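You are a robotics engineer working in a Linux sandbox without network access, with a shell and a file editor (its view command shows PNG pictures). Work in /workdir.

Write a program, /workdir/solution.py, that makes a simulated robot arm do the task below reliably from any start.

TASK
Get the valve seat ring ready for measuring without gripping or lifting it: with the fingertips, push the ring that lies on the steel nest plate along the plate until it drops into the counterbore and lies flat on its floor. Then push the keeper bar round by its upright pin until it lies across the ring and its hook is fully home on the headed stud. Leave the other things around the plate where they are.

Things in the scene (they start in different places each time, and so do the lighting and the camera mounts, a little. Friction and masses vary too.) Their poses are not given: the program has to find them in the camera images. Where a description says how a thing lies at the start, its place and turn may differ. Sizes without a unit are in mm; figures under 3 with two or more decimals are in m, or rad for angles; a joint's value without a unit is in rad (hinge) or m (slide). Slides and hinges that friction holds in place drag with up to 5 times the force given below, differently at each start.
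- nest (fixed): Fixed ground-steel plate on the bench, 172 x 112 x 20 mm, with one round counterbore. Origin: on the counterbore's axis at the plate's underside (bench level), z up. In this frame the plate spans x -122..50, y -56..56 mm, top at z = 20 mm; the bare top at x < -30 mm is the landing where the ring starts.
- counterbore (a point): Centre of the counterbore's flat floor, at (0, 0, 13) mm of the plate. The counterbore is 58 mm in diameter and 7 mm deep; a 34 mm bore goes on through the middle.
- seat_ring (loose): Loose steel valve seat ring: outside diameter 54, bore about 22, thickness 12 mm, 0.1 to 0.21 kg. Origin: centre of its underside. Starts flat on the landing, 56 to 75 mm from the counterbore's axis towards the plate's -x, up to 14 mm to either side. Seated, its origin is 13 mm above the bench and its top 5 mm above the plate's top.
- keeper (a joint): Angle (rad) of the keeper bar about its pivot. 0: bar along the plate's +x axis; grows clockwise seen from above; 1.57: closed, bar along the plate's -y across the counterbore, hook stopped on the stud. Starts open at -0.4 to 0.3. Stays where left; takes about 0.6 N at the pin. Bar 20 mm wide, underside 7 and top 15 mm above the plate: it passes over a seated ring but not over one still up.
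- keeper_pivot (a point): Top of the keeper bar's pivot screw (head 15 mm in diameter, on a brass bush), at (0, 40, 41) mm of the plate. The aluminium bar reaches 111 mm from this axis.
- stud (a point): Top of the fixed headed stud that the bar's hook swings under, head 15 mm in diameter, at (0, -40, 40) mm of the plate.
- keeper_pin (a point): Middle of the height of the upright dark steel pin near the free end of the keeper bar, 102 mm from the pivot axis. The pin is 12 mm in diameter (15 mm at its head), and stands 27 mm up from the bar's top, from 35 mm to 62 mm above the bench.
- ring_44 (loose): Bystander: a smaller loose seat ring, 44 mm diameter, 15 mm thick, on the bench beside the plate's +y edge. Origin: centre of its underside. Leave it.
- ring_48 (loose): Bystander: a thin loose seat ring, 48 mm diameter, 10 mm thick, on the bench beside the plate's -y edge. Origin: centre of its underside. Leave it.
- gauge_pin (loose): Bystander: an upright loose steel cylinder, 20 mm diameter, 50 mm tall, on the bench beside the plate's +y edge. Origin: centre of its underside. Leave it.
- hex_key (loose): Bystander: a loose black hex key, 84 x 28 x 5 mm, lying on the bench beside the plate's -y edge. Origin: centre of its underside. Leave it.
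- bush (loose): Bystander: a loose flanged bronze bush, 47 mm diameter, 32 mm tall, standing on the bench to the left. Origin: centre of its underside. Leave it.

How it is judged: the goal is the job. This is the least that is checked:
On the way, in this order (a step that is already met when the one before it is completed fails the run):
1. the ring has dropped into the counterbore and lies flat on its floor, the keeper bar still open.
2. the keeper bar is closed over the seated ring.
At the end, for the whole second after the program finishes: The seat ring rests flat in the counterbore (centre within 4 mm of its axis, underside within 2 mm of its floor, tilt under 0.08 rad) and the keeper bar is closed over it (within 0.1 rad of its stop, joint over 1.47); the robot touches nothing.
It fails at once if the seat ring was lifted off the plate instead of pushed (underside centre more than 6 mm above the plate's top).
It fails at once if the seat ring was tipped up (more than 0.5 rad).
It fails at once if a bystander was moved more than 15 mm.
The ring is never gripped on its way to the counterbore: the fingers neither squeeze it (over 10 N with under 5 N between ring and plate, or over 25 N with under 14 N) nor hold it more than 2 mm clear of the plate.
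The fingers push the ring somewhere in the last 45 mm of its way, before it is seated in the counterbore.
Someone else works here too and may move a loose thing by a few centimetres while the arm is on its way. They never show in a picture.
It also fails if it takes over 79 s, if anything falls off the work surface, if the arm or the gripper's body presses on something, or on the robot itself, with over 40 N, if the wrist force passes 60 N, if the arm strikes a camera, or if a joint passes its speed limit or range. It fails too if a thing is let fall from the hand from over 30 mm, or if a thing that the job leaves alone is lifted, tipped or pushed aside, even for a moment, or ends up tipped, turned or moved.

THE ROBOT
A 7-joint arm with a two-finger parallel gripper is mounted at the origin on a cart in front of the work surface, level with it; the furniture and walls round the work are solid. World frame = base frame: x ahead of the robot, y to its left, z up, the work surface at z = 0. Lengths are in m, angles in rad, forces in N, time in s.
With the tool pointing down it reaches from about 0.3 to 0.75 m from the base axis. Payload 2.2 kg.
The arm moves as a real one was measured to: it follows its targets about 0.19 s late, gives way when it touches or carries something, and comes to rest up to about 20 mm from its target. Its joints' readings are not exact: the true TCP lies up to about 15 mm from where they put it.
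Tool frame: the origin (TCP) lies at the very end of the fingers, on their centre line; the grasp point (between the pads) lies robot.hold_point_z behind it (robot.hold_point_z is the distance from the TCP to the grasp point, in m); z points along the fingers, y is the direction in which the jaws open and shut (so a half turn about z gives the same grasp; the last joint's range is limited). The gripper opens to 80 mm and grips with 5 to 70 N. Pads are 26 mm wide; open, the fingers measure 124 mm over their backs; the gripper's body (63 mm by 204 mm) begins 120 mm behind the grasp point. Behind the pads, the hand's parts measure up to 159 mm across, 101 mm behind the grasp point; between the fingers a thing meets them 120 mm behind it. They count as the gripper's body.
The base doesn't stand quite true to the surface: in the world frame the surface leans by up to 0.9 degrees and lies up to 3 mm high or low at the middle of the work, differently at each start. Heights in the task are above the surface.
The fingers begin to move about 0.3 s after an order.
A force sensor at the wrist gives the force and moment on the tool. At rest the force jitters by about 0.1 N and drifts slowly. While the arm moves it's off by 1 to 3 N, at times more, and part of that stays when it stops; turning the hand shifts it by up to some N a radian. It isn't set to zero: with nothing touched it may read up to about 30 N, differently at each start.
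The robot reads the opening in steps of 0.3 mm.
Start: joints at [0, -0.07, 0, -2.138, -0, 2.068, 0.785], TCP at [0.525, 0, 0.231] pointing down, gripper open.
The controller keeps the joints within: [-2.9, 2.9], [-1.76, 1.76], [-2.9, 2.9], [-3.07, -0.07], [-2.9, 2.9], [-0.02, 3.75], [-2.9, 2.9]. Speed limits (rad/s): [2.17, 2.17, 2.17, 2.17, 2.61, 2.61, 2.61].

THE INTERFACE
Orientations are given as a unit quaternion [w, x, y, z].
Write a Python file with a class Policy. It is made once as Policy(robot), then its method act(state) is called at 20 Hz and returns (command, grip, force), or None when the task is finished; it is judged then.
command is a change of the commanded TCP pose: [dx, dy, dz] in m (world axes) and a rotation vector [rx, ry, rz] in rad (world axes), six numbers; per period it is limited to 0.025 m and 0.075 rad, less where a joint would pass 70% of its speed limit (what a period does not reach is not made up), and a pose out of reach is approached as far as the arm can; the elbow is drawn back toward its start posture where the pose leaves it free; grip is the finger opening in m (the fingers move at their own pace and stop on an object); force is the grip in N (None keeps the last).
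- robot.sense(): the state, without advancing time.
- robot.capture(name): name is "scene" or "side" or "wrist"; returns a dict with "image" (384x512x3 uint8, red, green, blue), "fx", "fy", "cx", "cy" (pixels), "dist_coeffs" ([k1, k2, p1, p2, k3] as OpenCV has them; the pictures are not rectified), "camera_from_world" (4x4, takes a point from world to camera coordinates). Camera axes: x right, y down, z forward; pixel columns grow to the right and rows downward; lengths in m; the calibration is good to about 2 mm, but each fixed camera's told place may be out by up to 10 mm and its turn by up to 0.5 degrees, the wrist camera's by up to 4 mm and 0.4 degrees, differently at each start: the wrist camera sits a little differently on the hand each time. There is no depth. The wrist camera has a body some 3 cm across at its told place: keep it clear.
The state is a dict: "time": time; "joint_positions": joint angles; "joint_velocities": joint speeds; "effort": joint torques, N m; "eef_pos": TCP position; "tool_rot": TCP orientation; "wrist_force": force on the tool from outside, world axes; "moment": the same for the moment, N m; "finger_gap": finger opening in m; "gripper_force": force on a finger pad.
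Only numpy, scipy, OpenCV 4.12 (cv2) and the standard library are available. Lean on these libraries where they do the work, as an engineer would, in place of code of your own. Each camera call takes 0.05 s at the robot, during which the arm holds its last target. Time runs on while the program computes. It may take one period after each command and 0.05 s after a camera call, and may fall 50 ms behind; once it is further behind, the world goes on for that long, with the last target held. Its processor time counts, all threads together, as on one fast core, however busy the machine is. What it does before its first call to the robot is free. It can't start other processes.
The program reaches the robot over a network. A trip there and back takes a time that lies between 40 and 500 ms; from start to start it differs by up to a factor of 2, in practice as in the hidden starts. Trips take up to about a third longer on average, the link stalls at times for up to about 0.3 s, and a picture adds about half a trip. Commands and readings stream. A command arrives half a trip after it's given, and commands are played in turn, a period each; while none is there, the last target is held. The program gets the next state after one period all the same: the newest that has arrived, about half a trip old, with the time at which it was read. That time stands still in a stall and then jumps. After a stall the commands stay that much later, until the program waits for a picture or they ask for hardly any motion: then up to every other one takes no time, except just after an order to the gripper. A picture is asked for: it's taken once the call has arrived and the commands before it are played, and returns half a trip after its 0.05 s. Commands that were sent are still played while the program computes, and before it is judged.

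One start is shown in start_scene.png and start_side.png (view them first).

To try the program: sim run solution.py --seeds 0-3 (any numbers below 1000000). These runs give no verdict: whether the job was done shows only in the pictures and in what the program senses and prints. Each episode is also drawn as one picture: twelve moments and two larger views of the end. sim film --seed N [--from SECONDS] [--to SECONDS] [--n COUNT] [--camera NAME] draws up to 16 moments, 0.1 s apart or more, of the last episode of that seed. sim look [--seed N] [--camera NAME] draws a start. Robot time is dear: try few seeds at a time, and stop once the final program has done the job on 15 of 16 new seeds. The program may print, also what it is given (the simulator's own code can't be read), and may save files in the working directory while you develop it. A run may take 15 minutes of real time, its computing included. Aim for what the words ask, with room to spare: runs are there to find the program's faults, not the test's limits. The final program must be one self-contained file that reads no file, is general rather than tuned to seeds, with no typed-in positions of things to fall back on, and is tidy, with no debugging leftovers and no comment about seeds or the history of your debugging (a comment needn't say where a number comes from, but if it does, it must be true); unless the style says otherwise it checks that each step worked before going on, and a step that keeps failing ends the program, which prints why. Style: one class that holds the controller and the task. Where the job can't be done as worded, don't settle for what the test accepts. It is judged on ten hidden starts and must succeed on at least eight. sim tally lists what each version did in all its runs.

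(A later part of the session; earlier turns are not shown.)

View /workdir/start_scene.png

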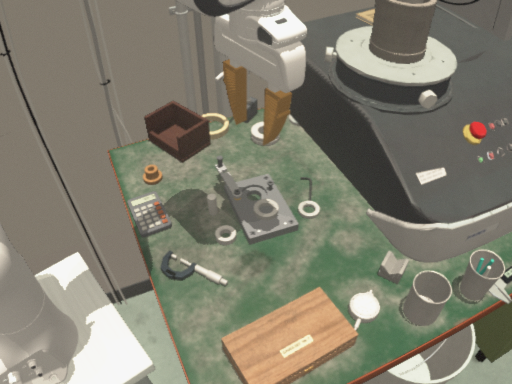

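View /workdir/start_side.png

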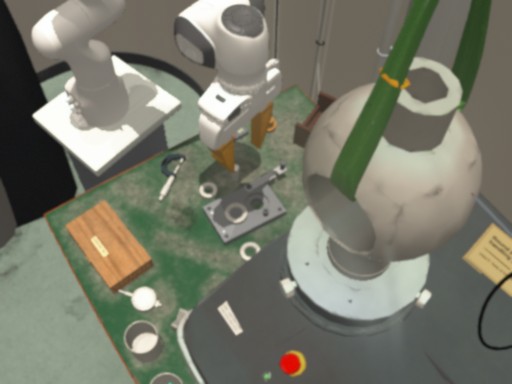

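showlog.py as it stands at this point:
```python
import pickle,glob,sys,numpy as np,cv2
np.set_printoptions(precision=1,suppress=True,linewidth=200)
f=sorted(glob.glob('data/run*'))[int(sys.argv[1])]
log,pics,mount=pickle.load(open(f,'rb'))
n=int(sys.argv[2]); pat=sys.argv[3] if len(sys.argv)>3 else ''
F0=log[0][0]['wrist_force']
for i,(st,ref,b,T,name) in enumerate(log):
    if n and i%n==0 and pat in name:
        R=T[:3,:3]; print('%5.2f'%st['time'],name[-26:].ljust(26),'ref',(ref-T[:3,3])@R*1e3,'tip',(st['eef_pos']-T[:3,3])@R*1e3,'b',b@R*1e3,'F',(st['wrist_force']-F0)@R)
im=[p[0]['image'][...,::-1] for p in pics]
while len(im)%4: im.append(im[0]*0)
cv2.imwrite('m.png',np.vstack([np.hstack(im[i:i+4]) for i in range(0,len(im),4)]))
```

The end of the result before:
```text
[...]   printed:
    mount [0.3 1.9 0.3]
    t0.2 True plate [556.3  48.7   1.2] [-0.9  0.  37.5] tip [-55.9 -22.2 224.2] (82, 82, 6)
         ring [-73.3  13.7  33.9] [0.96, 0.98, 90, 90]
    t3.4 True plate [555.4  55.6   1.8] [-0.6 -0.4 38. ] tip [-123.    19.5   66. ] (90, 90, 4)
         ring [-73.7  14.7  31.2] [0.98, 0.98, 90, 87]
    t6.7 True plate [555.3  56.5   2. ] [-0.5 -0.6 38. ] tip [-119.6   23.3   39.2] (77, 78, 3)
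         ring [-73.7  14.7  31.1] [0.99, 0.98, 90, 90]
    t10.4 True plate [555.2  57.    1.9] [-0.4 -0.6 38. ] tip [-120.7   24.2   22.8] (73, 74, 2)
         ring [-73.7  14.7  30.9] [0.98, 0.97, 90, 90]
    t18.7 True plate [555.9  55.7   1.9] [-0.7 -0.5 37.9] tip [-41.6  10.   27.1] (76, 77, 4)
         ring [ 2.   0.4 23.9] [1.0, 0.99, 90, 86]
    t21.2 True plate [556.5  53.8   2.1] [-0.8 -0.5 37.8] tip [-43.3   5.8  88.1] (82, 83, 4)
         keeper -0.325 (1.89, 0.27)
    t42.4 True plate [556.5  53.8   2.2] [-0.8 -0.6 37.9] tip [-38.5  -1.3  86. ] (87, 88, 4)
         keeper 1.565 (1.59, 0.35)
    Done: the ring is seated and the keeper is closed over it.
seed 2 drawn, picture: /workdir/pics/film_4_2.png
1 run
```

```bash
cd /workdir; python3 showlog.py -1 4
```

View /workdir/m.png

View /workdir/pics/film_4_2.png

```text
 0.00 get_behind_ring/move       ref [-56.  -22.1 223.8] tip [-55.8 -22.2 224.2] b [0. 0. 0.] F [0. 0. 0.]
 0.64 get_behind_ring/move       ref [-59.2 -19.8 215.8] tip [-55.8 -22.2 224.1] b [0. 0. 0.] F [-0.  -0.1  0.1]
 0.85 get_behind_ring/move       ref [-65.7 -15.2 199.3] tip [-55.9 -22.2 224.1] b [0. 0. 0.] F [ 0.1 -0.3  0.2]
 1.05 get_behind_ring/move       ref [-74.6  -9.  176.9] tip [-58.9 -19.8 219.6] b [0. 0. 0.] F [ 0.1 -0.4  0.6]
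 1.24 get_behind_ring/move       ref [-84.9  -1.8 151.2] tip [-63.5 -16.  205.8] b [0. 0. 0.] F [0.4 0.1 0.5]
 1.45 get_behind_ring/move       ref [-95.3   5.6 124.9] tip [-70.7 -10.2 183.1] b [-0.2 -0.2  0. ] F [ 0.4  0.  -0.5]
 1.63 get_behind_ring/move       ref [-105.    12.4  100.5] tip [-79.1  -3.3 159.7] b [-0.8 -0.4  0.2] F [ 0.4 -0.2 -0.3]
 1.86 get_behind_ring/move       ref [-112.9   17.9   80.7] tip [-91.7   5.8 130.8] b [-1.3 -0.9  0.3] F [ 0.2 -0.  -0.4]
 2.05 get_behind_ring/move       ref [-117.9   21.4   68.1] tip [-102.7   13.1  108.1] b [-1.4 -1.5  0.1] F [ 0.3 -0.2  0. ]
 2.25 get_behind_ring/settle     ref [-119.2   22.3   65. ] tip [-112.5   19.3   87.6] b [-1.  -2.3 -0.2] F [-0.2  0.5 -0. ]
 2.45 get_behind_ring/settle     ref [-119.2   22.3   65. ] tip [-119.    23.4   73. ] b [-0.4 -3.1 -0.7] F [ 0.3  0.5 -0.4]
 2.65 get_behind_ring/settle     ref [-119.2   22.3   65. ] tip [-121.1   24.8   67. ] b [ 0.2 -3.9 -1.2] F [ 0.6  0.5 -0.2]
 2.84 get_behind_ring/settle     ref [-119.2   22.3   65. ] tip [-120.6   24.4   66.8] b [ 0.7 -4.5 -1.6] F [ 0.6  0.3 -0. ]
 3.05 get_behind_ring/move       ref [-122.    17.8   64.9] tip [-123.2   19.6   67. ] b [ 1.1 -5.1 -1.8] F [0.6 0.3 0.3]
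 3.73 get_behind_ring/move       ref [-121.5   19.2   59.3] tip [-123.    19.5   65.8] b [ 1.3 -5.6 -2. ] F [0.6 0.4 0.4]
 3.92 get_behind_ring/move       ref [-120.5   21.3   50.2] tip [-122.9   19.4   65.7] b [ 1.6 -6.1 -2.2] F [0.7 0.3 0.5]
 4.12 get_behind_ring/move       ref [-119.7   23.2   42.3] tip [-122.2   18.8   63.2] b [ 1.7 -6.4 -2.2] F [0.3 0.3 0.5]
 4.33 get_behind_ring/settle     ref [-119.5   23.8   40. ] tip [-121.5   18.2   55.1] b [ 1.8 -6.1 -2.2] F [1.  0.1 0.1]
 4.53 get_behind_ring/settle     ref [-119.5   23.8   40. ] tip [-121.4   18.2   45.6] b [ 2.1 -5.2 -1.9] F [0.3 0.8 0.2]
 4.73 get_behind_ring/settle     ref [-119.5   23.8   40. ] tip [-121.7   18.3   40.3] b [ 2.5 -3.9 -1.6] F [0.8 0.2 0.2]
 4.93 get_behind_ring/settle     ref [-119.5   23.8   40. ] tip [-121.6   18.3   39.9] b [ 3.1 -2.6 -1.2] F [0.7 0.2 0.2]
 5.13 get_behind_ring/settle     ref [-119.5   23.8   40. ] tip [-121.4   18.5   39.9] b [ 3.6 -1.2 -0.8] F [0.5 0.3 0. ]
 5.34 get_behind_ring/settle     ref [-119.5   23.8   40. ] tip [-120.8   19.4   39.9] b [ 4.   0.2 -0.8] F [0.5 0.4 0.2]
 5.53 get_behind_ring/settle     ref [-119.5   23.8   40. ] tip [-120.2   20.2   39.9] b [ 4.2  1.3 -0.8] F [0.3 0.6 0.1]
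 5.73 get_behind_ring/settle     ref [-119.5   23.8   40. ] tip [-119.6   21.    39.9] b [ 4.3  2.1 -0.8] F [0.5 0.3 0.3]
 5.93 get_behind_ring/settle     ref [-119.5   23.8   40. ] tip [-119.3   21.9   39.7] b [ 4.3  2.8 -0.7] F [0.3 0.4 0.2]
 6.12 get_behind_ring/settle     ref [-119.5   23.8   40. ] tip [-119.2   22.7   39.4] b [ 4.2  3.2 -0.6] F [0.7 0.3 0.2]
 6.33 get_behind_ring/move       ref [-119.8   23.2   40.1] tip [-119.5   22.7   39.4] b [ 4.1  3.3 -0.4] F [0.6 0.2 0.2]
 7.00 get_behind_ring/move       ref [-119.7   23.3   37.8] tip [-119.6   23.3   39.2] b [ 4.1  3.3 -0.1] F [0.6 0.4 0. ]
 7.17 get_behind_ring/move       ref [-119.7   23.5   33.6] tip [-119.6   23.3   39.2] b [4.  3.3 0.1] F [0.8 0.4 0.1]
 7.39 get_behind_ring/move       ref [-119.6   23.7   28.9] tip [-119.8   23.4   38.8] b [4.  3.2 0.1] F [0.5 0.5 0.2]
 7.60 get_behind_ring/move       ref [-119.5   23.8   25.1] tip [-120.4   23.9   37.5] b [4.1 3.1 0.1] F [0.6 0.4 0.4]
 7.79 get_behind_ring/move       ref [-119.5   23.9   23.5] tip [-120.9   24.4   34.4] b [4.4 2.9 0. ] F [0.6 0.7 0.2]
 7.98 get_behind_ring/settle     ref [-119.5   23.9   23.5] tip [-121.1   24.6   30.2] b [4.8 2.6 0. ] F [0.6 0.5 0.2]
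 8.20 get_behind_ring/settle     ref [-119.5   23.9   23.5] tip [-121.2   24.7   26.8] b [5.3 2.3 0. ] F [0.7 0.4 0.3]
 8.40 get_behind_ring/settle     ref [-119.5   23.9   23.5] tip [-121.1   24.7   26.2] b [5.7 2.1 0. ] F [0.7 0.4 0.2]
 8.60 get_behind_ring/settle     ref [-119.5   23.9   23.5] tip [-121.    24.6   26.2] b [ 6.2  1.9 -0.3] F [0.5 0.3 0.2]
 8.80 get_behind_ring/settle     ref [-119.5   23.9   23.5] tip [-120.9   24.6   26.3] b [ 6.6  1.6 -1.1] F [0.5 0.5 0.1]
 8.99 get_behind_ring/settle     ref [-119.5   23.9   23.5] tip [-120.8   24.7   26.2] b [ 7.   1.4 -1.9] F [0.5 0.5 0.3]
 9.19 get_behind_ring/settle     ref [-119.5   23.9   23.5] tip [-120.6   24.7   25.7] b [ 7.3  1.2 -2.6] F [0.7 0.3 0.1]
 9.40 get_behind_ring/settle     ref [-119.5   23.9   23.5] tip [-120.6   24.7   24.8] b [ 7.7  1.  -3. ] F [0.6 0.5 0.2]
 9.60 get_behind_ring/settle     ref [-119.5   23.9   23.5] tip [-120.6   24.7   24. ] b [ 8.   0.7 -3.2] F [0.5 0.2 0.1]
 9.80 get_behind_ring/settle     ref [-119.5   23.9   23.5] tip [-120.5   24.8   23.4] b [ 8.2  0.6 -3.3] F [0.6 0.3 0.3]
10.00 push_ring/move             ref [-119.6   23.9   23.5] tip [-120.8   24.2   22.9] b [ 8.5  0.3 -3.1] F [0.5 0.5 0.2]
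10.69 push_ring                  ref [-114.7   23.    23.5] tip [-120.7   24.2   22.8] b [ 8.8  0.1 -3. ] F [0.6 0.3 0.4]
10.89 push_ring                  ref [-109.8   22.    23.5] tip [-120.5   24.2   22.8] b [ 9.1 -0.1 -2.8] F [0.3 0.4 0.3]
11.09 push_ring                  ref [-104.9   21.    23.5] tip [-117.    23.3   23.4] b [ 9.1 -0.1 -2.7] F [0.4 0.6 0.2]
11.28 push_ring                  ref [-100.    20.    23.5] tip [-111.6   21.8   23.6] b [ 9.1  0.1 -2.7] F [0.5 0.9 0.5]
11.48 push_ring                  ref [-95.1  19.   23.5] tip [-106.4   20.2   23.4] b [ 9.2  0.3 -2.7] F [0.4 0.5 0.2]
11.69 push_ring                  ref [-90.2  18.1  23.5] tip [-101.    18.9   23.1] b [ 9.2  0.6 -2.6] F [0.1 0.4 0.3]
11.89 push_ring                  ref [-85.3  17.1  23.5] tip [-95.4  17.7  23. ] b [ 9.3  1.  -2.5] F [0.2 0.3 0.3]
12.09 push_ring                  ref [-80.4  16.1  23.5] tip [-89.8  16.7  22.8] b [ 9.4  1.4 -2.3] F [0.3 0.6 0.3]
12.29 push_ring                  ref [-75.5  15.1  23.5] tip [-84.4  15.9  22.7] b [ 9.4  1.7 -2.1] F [0.3 0.3 0.1]
12.49 push_ring                  ref [-70.6  14.1  23.5] tip [-79.4  15.3  22.8] b [ 9.5  1.9 -1.9] F [ 0.1 -0.   0.1]
12.68 push_ring                  ref [-65.7  13.1  23.5] tip [-74.6  14.8  22.9] b [ 9.5  2.  -1.7] F [0.1 0.5 0.5]
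12.90 push_ring                  ref [-60.8  12.2  23.5] tip [-69.2  14.   23. ] b [ 9.5  1.9 -1.6] F [0.3 0.7 0.1]
13.09 push_ring                  ref [-55.9  11.2  23.5] tip [-64.5  13.3  23.1] b [ 9.5  1.9 -1.5] F [0.5 0.6 0.1]
13.29 push_ring                  ref [-51.1  10.2  23.5] tip [-59.6  12.4  23.2] b [ 9.5  1.8 -1.4] F [0.6 0.7 0.2]
13.49 push_ring                  ref [-47.2   9.5  23.5] tip [-54.7  11.4  23.2] b [ 9.4  1.6 -1.3] F [0.3 0.5 0. ]
13.69 push_ring                  ref [-44.    8.8  23.5] tip [-49.8  10.3  23.3] b [ 9.4  1.5 -1.2] F [0.4 0.3 0.1]
13.89 push_ring                  ref [-41.4   8.3  23.5] tip [-45.4   9.2  23.5] b [ 9.4  1.5 -1.2] F [0.5 0.4 0.1]
14.08 push_ring                  ref [-39.3   7.9  23.5] tip [-41.9   8.4  23.5] b [ 9.2  1.5 -1.2] F [ 0.4  0.4 -0. ]
14.28 push_ring                  ref [-37.4   7.5  23.5] tip [-38.9   7.7  23.3] b [ 8.9  1.6 -1.1] F [ 0.7  0.4 -0.1]
14.48 push_ring                  ref [-35.4   7.1  23.5] tip [-36.5   7.3  23.3] b [ 8.4  1.7 -1.1] F [0.4 0.6 0.2]
14.68 push_ring                  ref [-33.4   6.7  23.5] tip [-35.    7.   23.2] b [ 7.9  1.8 -1. ] F [0.4 0.4 0.2]
14.89 push_ring                  ref [-31.5   6.3  23.5] tip [-33.5   6.7  23.2] b [ 7.6  1.8 -0.9] F [0.4 0.7 0.1]
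15.09 push_ring                  ref [-29.5   5.9  23.5] tip [-32.    6.5  23.3] b [ 7.5  1.8 -0.9] F [0.1 1.  0.2]
15.29 push_ring                  ref [-27.6   5.5  23.5] tip [-31.2   6.4  23.2] b [ 7.5  1.8 -0.8] F [-0.6  0.4  0.5]
15.49 push_ring/move             ref [-31.4   6.3  24.3] tip [-30.7   6.   23.2] b [ 7.5  1.8 -0.7] F [-1.   0.3  0.8]
15.68 push_ring/move             ref [-40.1   8.   26.1] tip [-30.3   5.8  23.1] b [ 7.5  1.9 -0.6] F [-1.5  0.2  0.9]
15.89 push_ring/settle           ref [-40.7   8.2  26.2] tip [-30.4   5.9  23.1] b [ 7.5  1.9 -0.5] F [-1.6  0.1  0.9]
16.07 push_ring/settle           ref [-40.7   8.2  26.2] tip [-31.2   5.9  22.7] b [ 7.6  2.  -0.2] F [-0.3  0.2  0.8]
16.29 push_ring/settle           ref [-40.7   8.2  26.2] tip [-31.7   6.3  22.3] b [7.7 2.  0.3] F [0.1 0.2 0.4]
16.49 push_ring/settle           ref [-40.7   8.2  26.2] tip [-31.7   6.3  22.3] b [7.3 2.1 1. ] F [0.1 0.1 0.4]
16.69 push_ring/settle           ref [-40.7   8.2  26.2] tip [-31.7   6.2  22.3] b [5.6 2.1 2. ] F [ 0.1 -0.1  0.5]
16.79 push_ring/settle           ref [-40.7   8.2  26.2] tip [-31.7   6.3  22.3] b [4.7 2.1 2.6] F [ 0.2 -0.   0.5]
17.09 push_ring/settle           ref [-40.7   8.2  26.2] tip [-31.8   6.2  22.5] b [2.9 2.1 3.6] F [0.2 0.2 0.4]
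17.29 push_ring/settle           ref [-40.7   8.2  26.2] tip [-32.1   6.4  22.8] b [1.1 2.1 4.6] F [0.5 0.4 0. ]
17.49 push_ring/settle           ref [-40.7   8.2  26.2] tip [-32.9   6.7  23.4] b [-0.6  2.1  5.4] F [ 0.6  0.4 -0.1]
17.69 push_ring/settle           ref [-40.7   8.2  26.2] tip [-34.2   6.8  24.5] b [-2.3  2.2  6. ] F [0.6 0.4 0.1]
17.89 push_ring/settle           ref [-40.7   8.2  26.2] tip [-35.8   6.9  25.5] b [-3.8  2.5  6.4] F [ 0.6  0.6 -0.2]
18.08 push_ring/settle           ref [-40.7   8.2  26.2] tip [-37.5   7.1  26.2] b [-4.9  2.8  6.4] F [0.9 0.4 0.2]
18.29 rise/move                  ref [-40.6   9.5  26.9] tip [-39.1   8.9  26.7] b [-5.3  2.9  6.3] F [0.8 0.5 0.2]
18.97 rise/move                  ref [-40.6   9.5  41.4] tip [-41.9  10.1  27.1] b [-5.   2.7  6. ] F [0.9 0.6 0.1]
19.20 rise/move                  ref [-40.6   9.5  64.3] tip [-41.7  10.   27.4] b [-4.8  2.7  6. ] F [0.5 0.6 0.1]
19.41 rise/move                  ref [-40.6   9.5  82.1] tip [-40.8   9.4  30.1] b [-4.7  2.6  6. ] F [ 0.6  0.5 -0.6]
19.60 move                       ref [-40.5   7.   85. ] tip [-41.5   9.8  40.8] b [-4.5  2.6  6. ] F [ 0.3  0.3 -0.5]
19.81 move                       ref [-40.  -0.  85.] tip [-42.3  10.   64.7] b [-4.1  2.5  6. ] F [0.7 0.6 0.2]
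20.01 settle                     ref [-40.  -0.  85.] tip [-42.9  10.2  83.8] b [-3.6  2.3  6. ] F [0.  0.3 0.7]
20.21 settle                     ref [-40.  -0.  85.] tip [-43.2   9.3  87.9] b [-2.9  2.2  5.4] F [ 1.2  1.1 -0.1]
20.40 settle                     ref [-40.  -0.  85.] tip [-44.6   5.5  88.9] b [-1.9  2.3  4.4] F [0.9 0.5 0.2]
20.61 settle                     ref [-40.  -0.  85.] tip [-44.5   4.6  89.4] b [-0.7  2.2  3.2] F [1.  0.8 0.2]
21.31 push_keeper/move           ref [-35.7   3.4  84.8] tip [-43.    5.6  87.6] b [0.3 1.1 2.3] F [0.8 0.9 0.1]
21.50 push_keeper/move           ref [-21.6  10.8  84.9] tip [-42.8   5.4  87.4] b [1.2 0.1 1.5] F [0.9 0.8 0.1]
21.71 push_keeper/move           ref [-0.1 22.  84.9] tip [-42.1   5.   87.5] b [ 2.1 -1.   0.8] F [0.6 0.7 0.4]
21.89 push_keeper/move           ref [25.4 35.3 84.9] tip [-35.7   7.9  87.9] b [ 2.6 -2.   0. ] F [ 0.4 -0.3  0.9]
22.11 push_keeper/move           ref [51.3 48.9 84.9] tip [-14.   18.5  87.6] b [ 3.1 -2.8 -0.8] F [0.5 0.4 0.8]
22.31 push_keeper/move           ref [74.2 60.8 85. ] tip [10.4 31.1 86.5] b [ 3.5 -3.7 -1.4] F [0.8 0.9 0.4]
22.50 push_keeper/move           ref [90.5 69.3 85. ] tip [35.3 44.  85.6] b [ 3.9 -4.4 -1.7] F [0.4 1.  0. ]
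22.71 push_keeper/move           ref [96.7 72.6 85. ] tip [60.8 57.8 84.6] b [ 4.4 -5.2 -1.7] F [0.7 1.4 1. ]
22.91 push_keeper/settle         ref [96.7 72.6 85. ] tip [79.7 67.5 83.5] b [ 4.8 -6.1 -1.4] F [0.3 1.2 0.5]
23.08 push_keeper/settle         ref [96.7 72.6 85. ] tip [88.7 70.5 82.5] b [ 5.1 -6.7 -0.8] F [0.9 1.4 0.2]
23.31 push_keeper/settle         ref [96.7 72.6 85. ] tip [91.5 68.9 82.2] b [ 5.1 -6.7  0. ] F [0.6 1.1 0.7]
23.51 push_keeper/settle         ref [96.7 72.6 85. ] tip [92.5 68.1 83. ] b [ 5.3 -6.1  0.6] F [0.4 1.3 0.8]
23.69 push_keeper/settle         ref [96.7 72.6 85. ] tip [93.1 67.8 83.5] b [ 6.1 -5.   1.1] F [0.3 1.2 0.8]
23.91 push_keeper/settle         ref [96.7 72.6 85. ] tip [93.4 67.7 83.8] b [ 6.9 -3.9  1.4] F [0.4 1.3 0.9]
24.11 push_keeper/settle         ref [96.7 72.6 85. ] tip [93.7 67.5 84.1] b [ 7.7 -2.7  1.7] F [0.7 1.3 1. ]
24.31 push_keeper/settle         ref [96.7 72.6 85. ] tip [94.  67.3 84.4] b [ 8.3 -1.4  1.9] F [0.4 1.1 0.5]
24.50 push_keeper/settle         ref [96.7 72.6 85. ] tip [94.5 67.7 84.6] b [ 8.9 -0.1  2. ] F [0.4 1.  0.8]
24.71 push_keeper/settle         ref [96.7 72.6 85. ] tip [95.2 69.3 84.7] b [9.4 1.  2.1] F [0.1 1.1 0.7]
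24.90 push_keeper/settle         ref [96.7 72.6 85. ] tip [95.9 70.8 84.8] b [9.7 1.7 2.2] F [0.6 1.2 0.8]
25.06 push_keeper/settle         ref [96.7 72.6 85. ] tip [96.3 71.9 84.8] b [9.8 1.9 2.2] F [0.5 1.1 0.6]
25.30 push_keeper/move           ref [96.7 72.6 84.5] tip [96.9 73.3 84.9] b [9.7 1.7 2.3] F [0.6 1.2 0.3]
25.50 push_keeper/move           ref [96.7 72.6 80.6] tip [97.2 73.9 84.9] b [9.6 1.4 2.3] F [0.3 1.2 0.7]
25.71 push_keeper/move           ref [96.7 72.6 74.2] tip [97.3 74.2 84.9] b [9.4 1.  2.3] F [0.4 1.1 0.8]
25.91 push_keeper/move           ref [96.7 72.6 66.5] tip [97.3 74.4 84.6] b [9.2 0.5 2.3] F [0.5 1.  0.6]
26.10 push_keeper/move           ref [96.7 72.6 59.1] tip [96.8 74.7 81.3] b [ 9.1 -0.1  2.3] F [0.4 1.  1.1]
26.31 push_keeper/move           ref [96.7 72.6 53.2] tip [96.4 74.1 74. ] b [ 9.2 -0.6  2.3] F [0.1 1.1 0.6]
26.51 push_keeper/move           ref [96.7 72.6 50.1] tip [95.5 73.2 65.7] b [ 9.4 -0.9  2.3] F [0.6 1.2 0.6]
26.70 push_keeper/settle         ref [96.7 72.6 50. ] tip [94.7 72.4 58.7] b [ 9.8 -0.9  2.3] F [0.5 1.3 0.3]
26.91 push_keeper/settle         ref [96.7 72.6 50. ] tip [94.4 72.  53.3] b [10.5 -0.8  2.3] F [0.4 1.1 0.7]
27.11 push_keeper/settle         ref [96.7 72.6 50. ] tip [95.2 72.1 51.5] b [11.  -0.6  2.3] F [0.4 1.1 0.5]
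27.29 push_keeper/settle         ref [96.7 72.6 50. ] tip [96.1 72.1 51.8] b [11.2 -0.5  2.3] F [0.5 1.2 0.7]
27.51 push_keeper/move           ref [96.7 72.4 50. ] tip [96.9 72.3 52.1] b [11.2 -0.4  1.7] F [0.3 1.4 0.7]
27.72 push_keeper/move           ref [97.6 69.8 50. ] tip [97.3 72.6 52.1] b [11.1 -0.4  1.1] F [0.6 1.2 0.9]
27.91 push_keeper/move           ref [99.  65.5 50. ] tip [97.6 72.9 51.9] b [10.9 -0.5  0.6] F [0.4 1.3 1.1]
28.11 push_keeper/move           ref [100.3  61.8  50. ] tip [98.1 72.7 51.4] b [10.6 -0.6  0.1] F [0.3 1.3 0.9]
28.30 push_keeper                ref [100.8  60.1  50. ] tip [100.   71.6  51.3] b [ 9.9 -0.8 -0.3] F [0.4 1.3 0.8]
28.50 push_keeper                ref [101.4  56.7  50. ] tip [102.   67.8  50.9] b [ 9.3 -1.  -0.5] F [0.8 1.2 0.7]
28.71 push_keeper                ref [102.1  51.6  50. ] tip [102.9  63.8  50.1] b [ 8.4 -1.3 -0.6] F [0.6 0.7 0.7]
28.89 push_keeper                ref [102.6  44.8  50. ] tip [102.8  62.2  49.6] b [ 7.7 -1.5 -0.5] F [0.7 1.3 0.5]
29.11 push_keeper                ref [102.7  36.4  50. ] tip [103.1  60.5  49.2] b [ 7.  -1.7 -0.4] F [-0.8  3.3  1.2]
29.31 push_keeper                ref [101.9  26.5  50. ] tip [103.6  56.   49.1] b [ 6.4 -1.8 -0.1] F [0.  3.7 0.6]
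29.51 push_keeper                ref [100.   16.4  50. ] tip [104.7  48.2  49. ] b [ 5.8 -1.8  0.2] F [-0.4  3.5  1.2]
29.71 push_keeper                ref [97.2  6.5 50. ] tip [105.  39.  49.] b [ 5.2 -1.9  0.4] F [-0.7  3.8  1.3]
29.89 push_keeper                ref [93.3 -3.  50. ] tip [104.4  30.1  49. ] b [ 4.6 -1.8  0.7] F [-0.7  3.5  0.7]
30.10 push_keeper                ref [ 88.6 -12.1  50. ] tip [102.6  19.9  49.1] b [ 4.1 -1.7  1. ] F [0.4 3.1 0. ]
30.31 push_keeper                ref [ 82.9 -20.7  50. ] tip [99.7  9.5 49.2] b [ 3.6 -1.6  1.2] F [1.  2.7 0.1]
30.51 push_keeper                ref [ 76.4 -28.7  50. ] tip [95.8 -0.2 49.4] b [ 3.3 -1.5  1.4] F [ 1.3  3.  -0. ]
30.63 push_keeper                ref [ 69.2 -36.   50. ] tip [92.8 -6.2 49.5] b [ 3.1 -1.4  1.5] F [ 1.   3.  -0.1]
30.91 push_keeper                ref [ 61.3 -42.5  50. ] tip [ 85.  -18.4  49.6] b [ 3.1 -1.4  1.6] F [ 1.7  1.8 -0.5]
31.11 push_keeper                ref [ 52.7 -48.2  50. ] tip [ 81.7 -22.3  49.6] b [ 3.1 -1.4  1.7] F [ 1.8  2.1 -0.6]
31.31 push_keeper                ref [ 43.7 -53.   50. ] tip [ 76.  -28.8  49.8] b [ 3.1 -1.4  1.7] F [ 1.6  1.3 -0.4]
31.51 push_keeper                ref [ 34.2 -56.9  50. ] tip [ 68.5 -36.2  49.7] b [ 3.1 -1.5  1.8] F [ 1.5  2.  -0.6]
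31.71 push_keeper                ref [ 24.3 -59.8  50. ] tip [ 60.9 -42.2  49.9] b [ 3.2 -1.6  1.8] F [ 1.1  2.1 -0.7]
31.90 push_keeper                ref [ 14.2 -61.8  50. ] tip [ 53.2 -47.1  49.9] b [ 3.3 -1.7  1.9] F [ 0.8  2.4 -0.9]
32.11 push_keeper                ref [  5.7 -62.6  50. ] tip [ 44.2 -51.7  50.2] b [ 3.4 -1.9  1.8] F [ 0.7  1.6 -1.4]
32.31 push_keeper                ref [ -0.6 -62.8  50. ] tip [ 35.3 -55.4  51. ] b [ 3.5 -2.2  1.7] F [ 1.6  2.  -0.6]
32.48 push_keeper                ref [ -5.1 -62.6  50. ] tip [ 27.6 -57.7  51.4] b [ 3.6 -2.5  1.3] F [ 1.1  1.7 -0.9]
32.72 push_keeper                ref [ -8.5 -62.4  50. ] tip [ 17.5 -59.8  51.8] b [ 3.7 -2.9  0.8] F [ 0.9  1.8 -0.9]
32.91 push_keeper                ref [-11.  -62.2  50. ] tip [ 11.7 -60.7  51.6] b [ 3.5 -3.3  0.3] F [ 0.3  2.1 -0.2]
33.11 push_keeper                ref [-13.2 -61.9  50. ] tip [  7.4 -61.5  50.9] b [ 2.3 -3.7 -0. ] F [0.7 2.1 1.2]
33.28 push_keeper                ref [-15.4 -61.6  50. ] tip [  4.6 -62.1  50.2] b [ 0.5 -4.  -0.1] F [0.8 1.8 1.4]
33.50 push_keeper                ref [-17.7 -61.2  50. ] tip [  2.2 -62.3  49.5] b [-1.4 -4.2 -0.1] F [0.8 1.7 2.3]
33.71 push_keeper                ref [-19.9 -60.8  50. ] tip [ -2.  -63.9  49.1] b [-3.3 -4.3  0.1] F [0.6 1.6 1.4]
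33.91 push_keeper                ref [-22.1 -60.4  50. ] tip [ -5.8 -65.5  48.7] b [-4.7 -3.9  0.4] F [0.3 1.7 1. ]
34.11 push_keeper                ref [-24.3 -59.8  50. ] tip [ -9.1 -66.2  48.6] b [-5.9 -3.1  0.8] F [1.2 1.8 1. ]
34.31 push_keeper                ref [-26.5 -59.3  50. ] tip [-12.3 -66.8  48.7] b [-6.8 -2.   1.2] F [1.1 1.8 0.5]
34.47 push_keeper                ref [-28.7 -58.7  50. ] tip [-12.8 -66.5  48.8] b [-7.7 -0.9  1.5] F [ 3.   1.  -0.9]
34.71 push_keeper                ref [-30.8 -58.   50. ] tip [-13.1 -65.9  48.9] b [-8.6 -0.3  1.7] F [ 4.3  0.2 -1.9]
34.91 push_keeper                ref [-33.  -57.3  50. ] tip [-13.4 -65.3  49.1] b [-9.9  0.2  2. ] F [ 5.8 -0.9 -3. ]
35.11 push_keeper/move           ref [-30.7 -57.6  50. ] tip [-13.6 -64.7  49.2] b [-11.5   0.5   2.2] F [ 7.5 -1.9 -3.8]
35.31 push_keeper/move           ref [-21.1 -59.1  50. ] tip [-13.8 -64.2  49.3] b [-13.2   0.5   2.3] F [ 9.  -2.9 -4.3]
35.51 push_keeper/move           ref [-10.1 -60.9  50. ] tip [-14.  -63.7  49.4] b [-15.1   0.4   2.5] F [10.4 -3.5 -5.4]
35.70 push_keeper/move           ref [ -3.3 -61.9  50. ] tip [-13.9 -63.5  49.5] b [-16.1   1.1   2.6] F [ 9.6 -3.6 -4.7]
35.91 push_keeper/settle         ref [ -3. -62.  50.] tip [-13.6 -64.1  49.5] b [-16.    2.1   2.8] F [ 7. -3. -3.]
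36.08 push_keeper/settle         ref [ -3. -62.  50.] tip [-13.2 -64.8  49.8] b [-15.8   3.3   2.9] F [ 4.3 -2.1 -1.7]
36.31 push_keeper/settle         ref [ -3. -62.  50.] tip [-12.7 -65.2  50.1] b [-15.6   4.5   2.9] F [ 2.5 -1.7 -0.5]
36.51 push_keeper/settle         ref [ -3. -62.  50.] tip [-12.3 -64.9  50.2] b [-14.7   5.5   2.8] F [ 0.7 -1.1  0.3]
36.70 push_keeper/settle         ref [ -3. -62.  50.] tip [-11.9 -64.3  49.9] b [-12.8   5.8   2.8] F [-0.6 -0.5  1.2]
36.91 push_keeper/settle         ref [ -3. -62.  50.] tip [-11.7 -63.1  49.2] b [-10.8   6.    3. ] F [-0.9 -0.5  0.8]
37.11 push_keeper/settle         ref [ -3. -62.  50.] tip [-11.6 -61.6  48.6] b [-8.8  6.3  3.3] F [-0.8 -0.4  0.8]
37.31 push_keeper/settle         ref [ -3. -62.  50.] tip [-11.4 -59.9  47.9] b [-7.   6.3  3.8] F [-0.9  0.   0.8]
37.51 push_keeper/settle         ref [ -3. -62.  50.] tip [-11.2 -58.1  47.2] b [-5.5  6.   4.5] F [-1.3  0.2  0.7]
37.59 push_keeper/settle         ref [ -3. -62.  50.] tip [-11.1 -57.4  47. ] b [-4.8  5.8  5. ] F [-1.5 -0.   0.8]
37.91 push_keeper/settle         ref [ -3. -62.  50.] tip [-10.6 -54.8  46.6] b [-4.   5.   5.7] F [-1.7  0.4  1. ]
38.11 push_keeper/settle         ref [ -3. -62.  50.] tip [ -9.6 -54.4  47.1] b [-3.2  3.8  6.6] F [-1.8 -0.   0.6]
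38.30 push_keeper/rise/move      ref [ -3.  -62.   51.2] tip [ -8.4 -54.7  47.8] b [-2.5  2.4  7.3] F [-1.8  0.4  0.5]
38.49 push_keeper/rise/move      ref [ -3.  -62.   70.4] tip [ -7.9 -55.1  48.1] b [-1.8  1.   7.9] F [-2.   0.1  0.4]
38.71 push_keeper/rise/move      ref [ -3. -62.  85.] tip [ -7.  -56.3  49. ] b [-1.  -0.4  8.3] F [-1.9  0.4  0.6]
38.91 move                       ref [ -3.7 -60.8  85. ] tip [ -6.2 -57.6  50.2] b [-0.2 -1.6  8.4] F [-1.7  0.5  0.2]
39.11 move                       ref [ -5.6 -57.6  85. ] tip [ -4.7 -60.   60.3] b [ 0.5 -2.5  8.4] F [-1.7 -0.  -0.5]
39.30 move                       ref [ -8.6 -52.6  85. ] tip [ -2.2 -62.6  80.6] b [ 0.5 -2.5  8.4] F [-1.7  0.3  1. ]
39.51 move                       ref [-12.2 -46.5  85. ] tip [ -1.6 -64.   89.7] b [ 0.1 -2.1  7.6] F [-1.6  0.2  0.8]
39.71 move                       ref [-16.5 -39.4  85. ] tip [ -3. -65.  89.] b [-0.1 -1.3  6.3] F [-1.2  0.1  0.5]
39.91 move                       ref [-20.9 -31.9  85. ] tip [ -6.2 -62.6  87.7] b [ 0.1 -0.3  5.4] F [-1.8  0.3  0.7]
40.08 move                       ref [-25.4 -24.4  85. ] tip [ -9.5 -57.5  87.3] b [0.8 0.4 4.8] F [-1.5  0.2  1.1]
40.30 move                       ref [-29.7 -17.2  85. ] tip [-14.8 -49.2  86. ] b [1.6 0.9 4.3] F [-0.5  0.5 -0.1]
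40.51 move                       ref [-33.6 -10.8  85. ] tip [-19.  -40.   85.1] b [2.4 1.3 4.2] F [-1.   0.2  0.3]
40.72 move                       ref [-36.7  -5.5  85. ] tip [-20.8 -32.1  84.4] b [2.6 1.5 4.3] F [ 0.  -0.   0.7]
40.91 move                       ref [-38.9  -1.8  85. ] tip [-25.1 -24.3  83.1] b [2.5 1.4 4.7] F [ 0.9 -0.   0.1]
41.11 move                       ref [-40.   -0.1  85. ] tip [-31.1 -15.3  82.2] b [2.5 1.4 5.4] F [0.  0.5 0.1]
41.31 settle                     ref [-40.   0.  85.] tip [-35.3  -8.5  82.5] b [2.6 1.5 6.2] F [0.4 0.4 0.2]
41.51 settle                     ref [-40.   0.  85.] tip [-37.9  -4.3  83.6] b [2.7 1.5 6.7] F [0.8 0.4 0.2]
41.71 settle                     ref [-40.   0.  85.] tip [-39.2  -2.2  84.7] b [2.8 1.6 6.9] F [0.8 0.9 0.2]
41.91 settle                     ref [-40.   0.  85.] tip [-39.2  -1.7  85.4] b [2.8 1.7 6.8] F [0.6 0.7 0.3]
```

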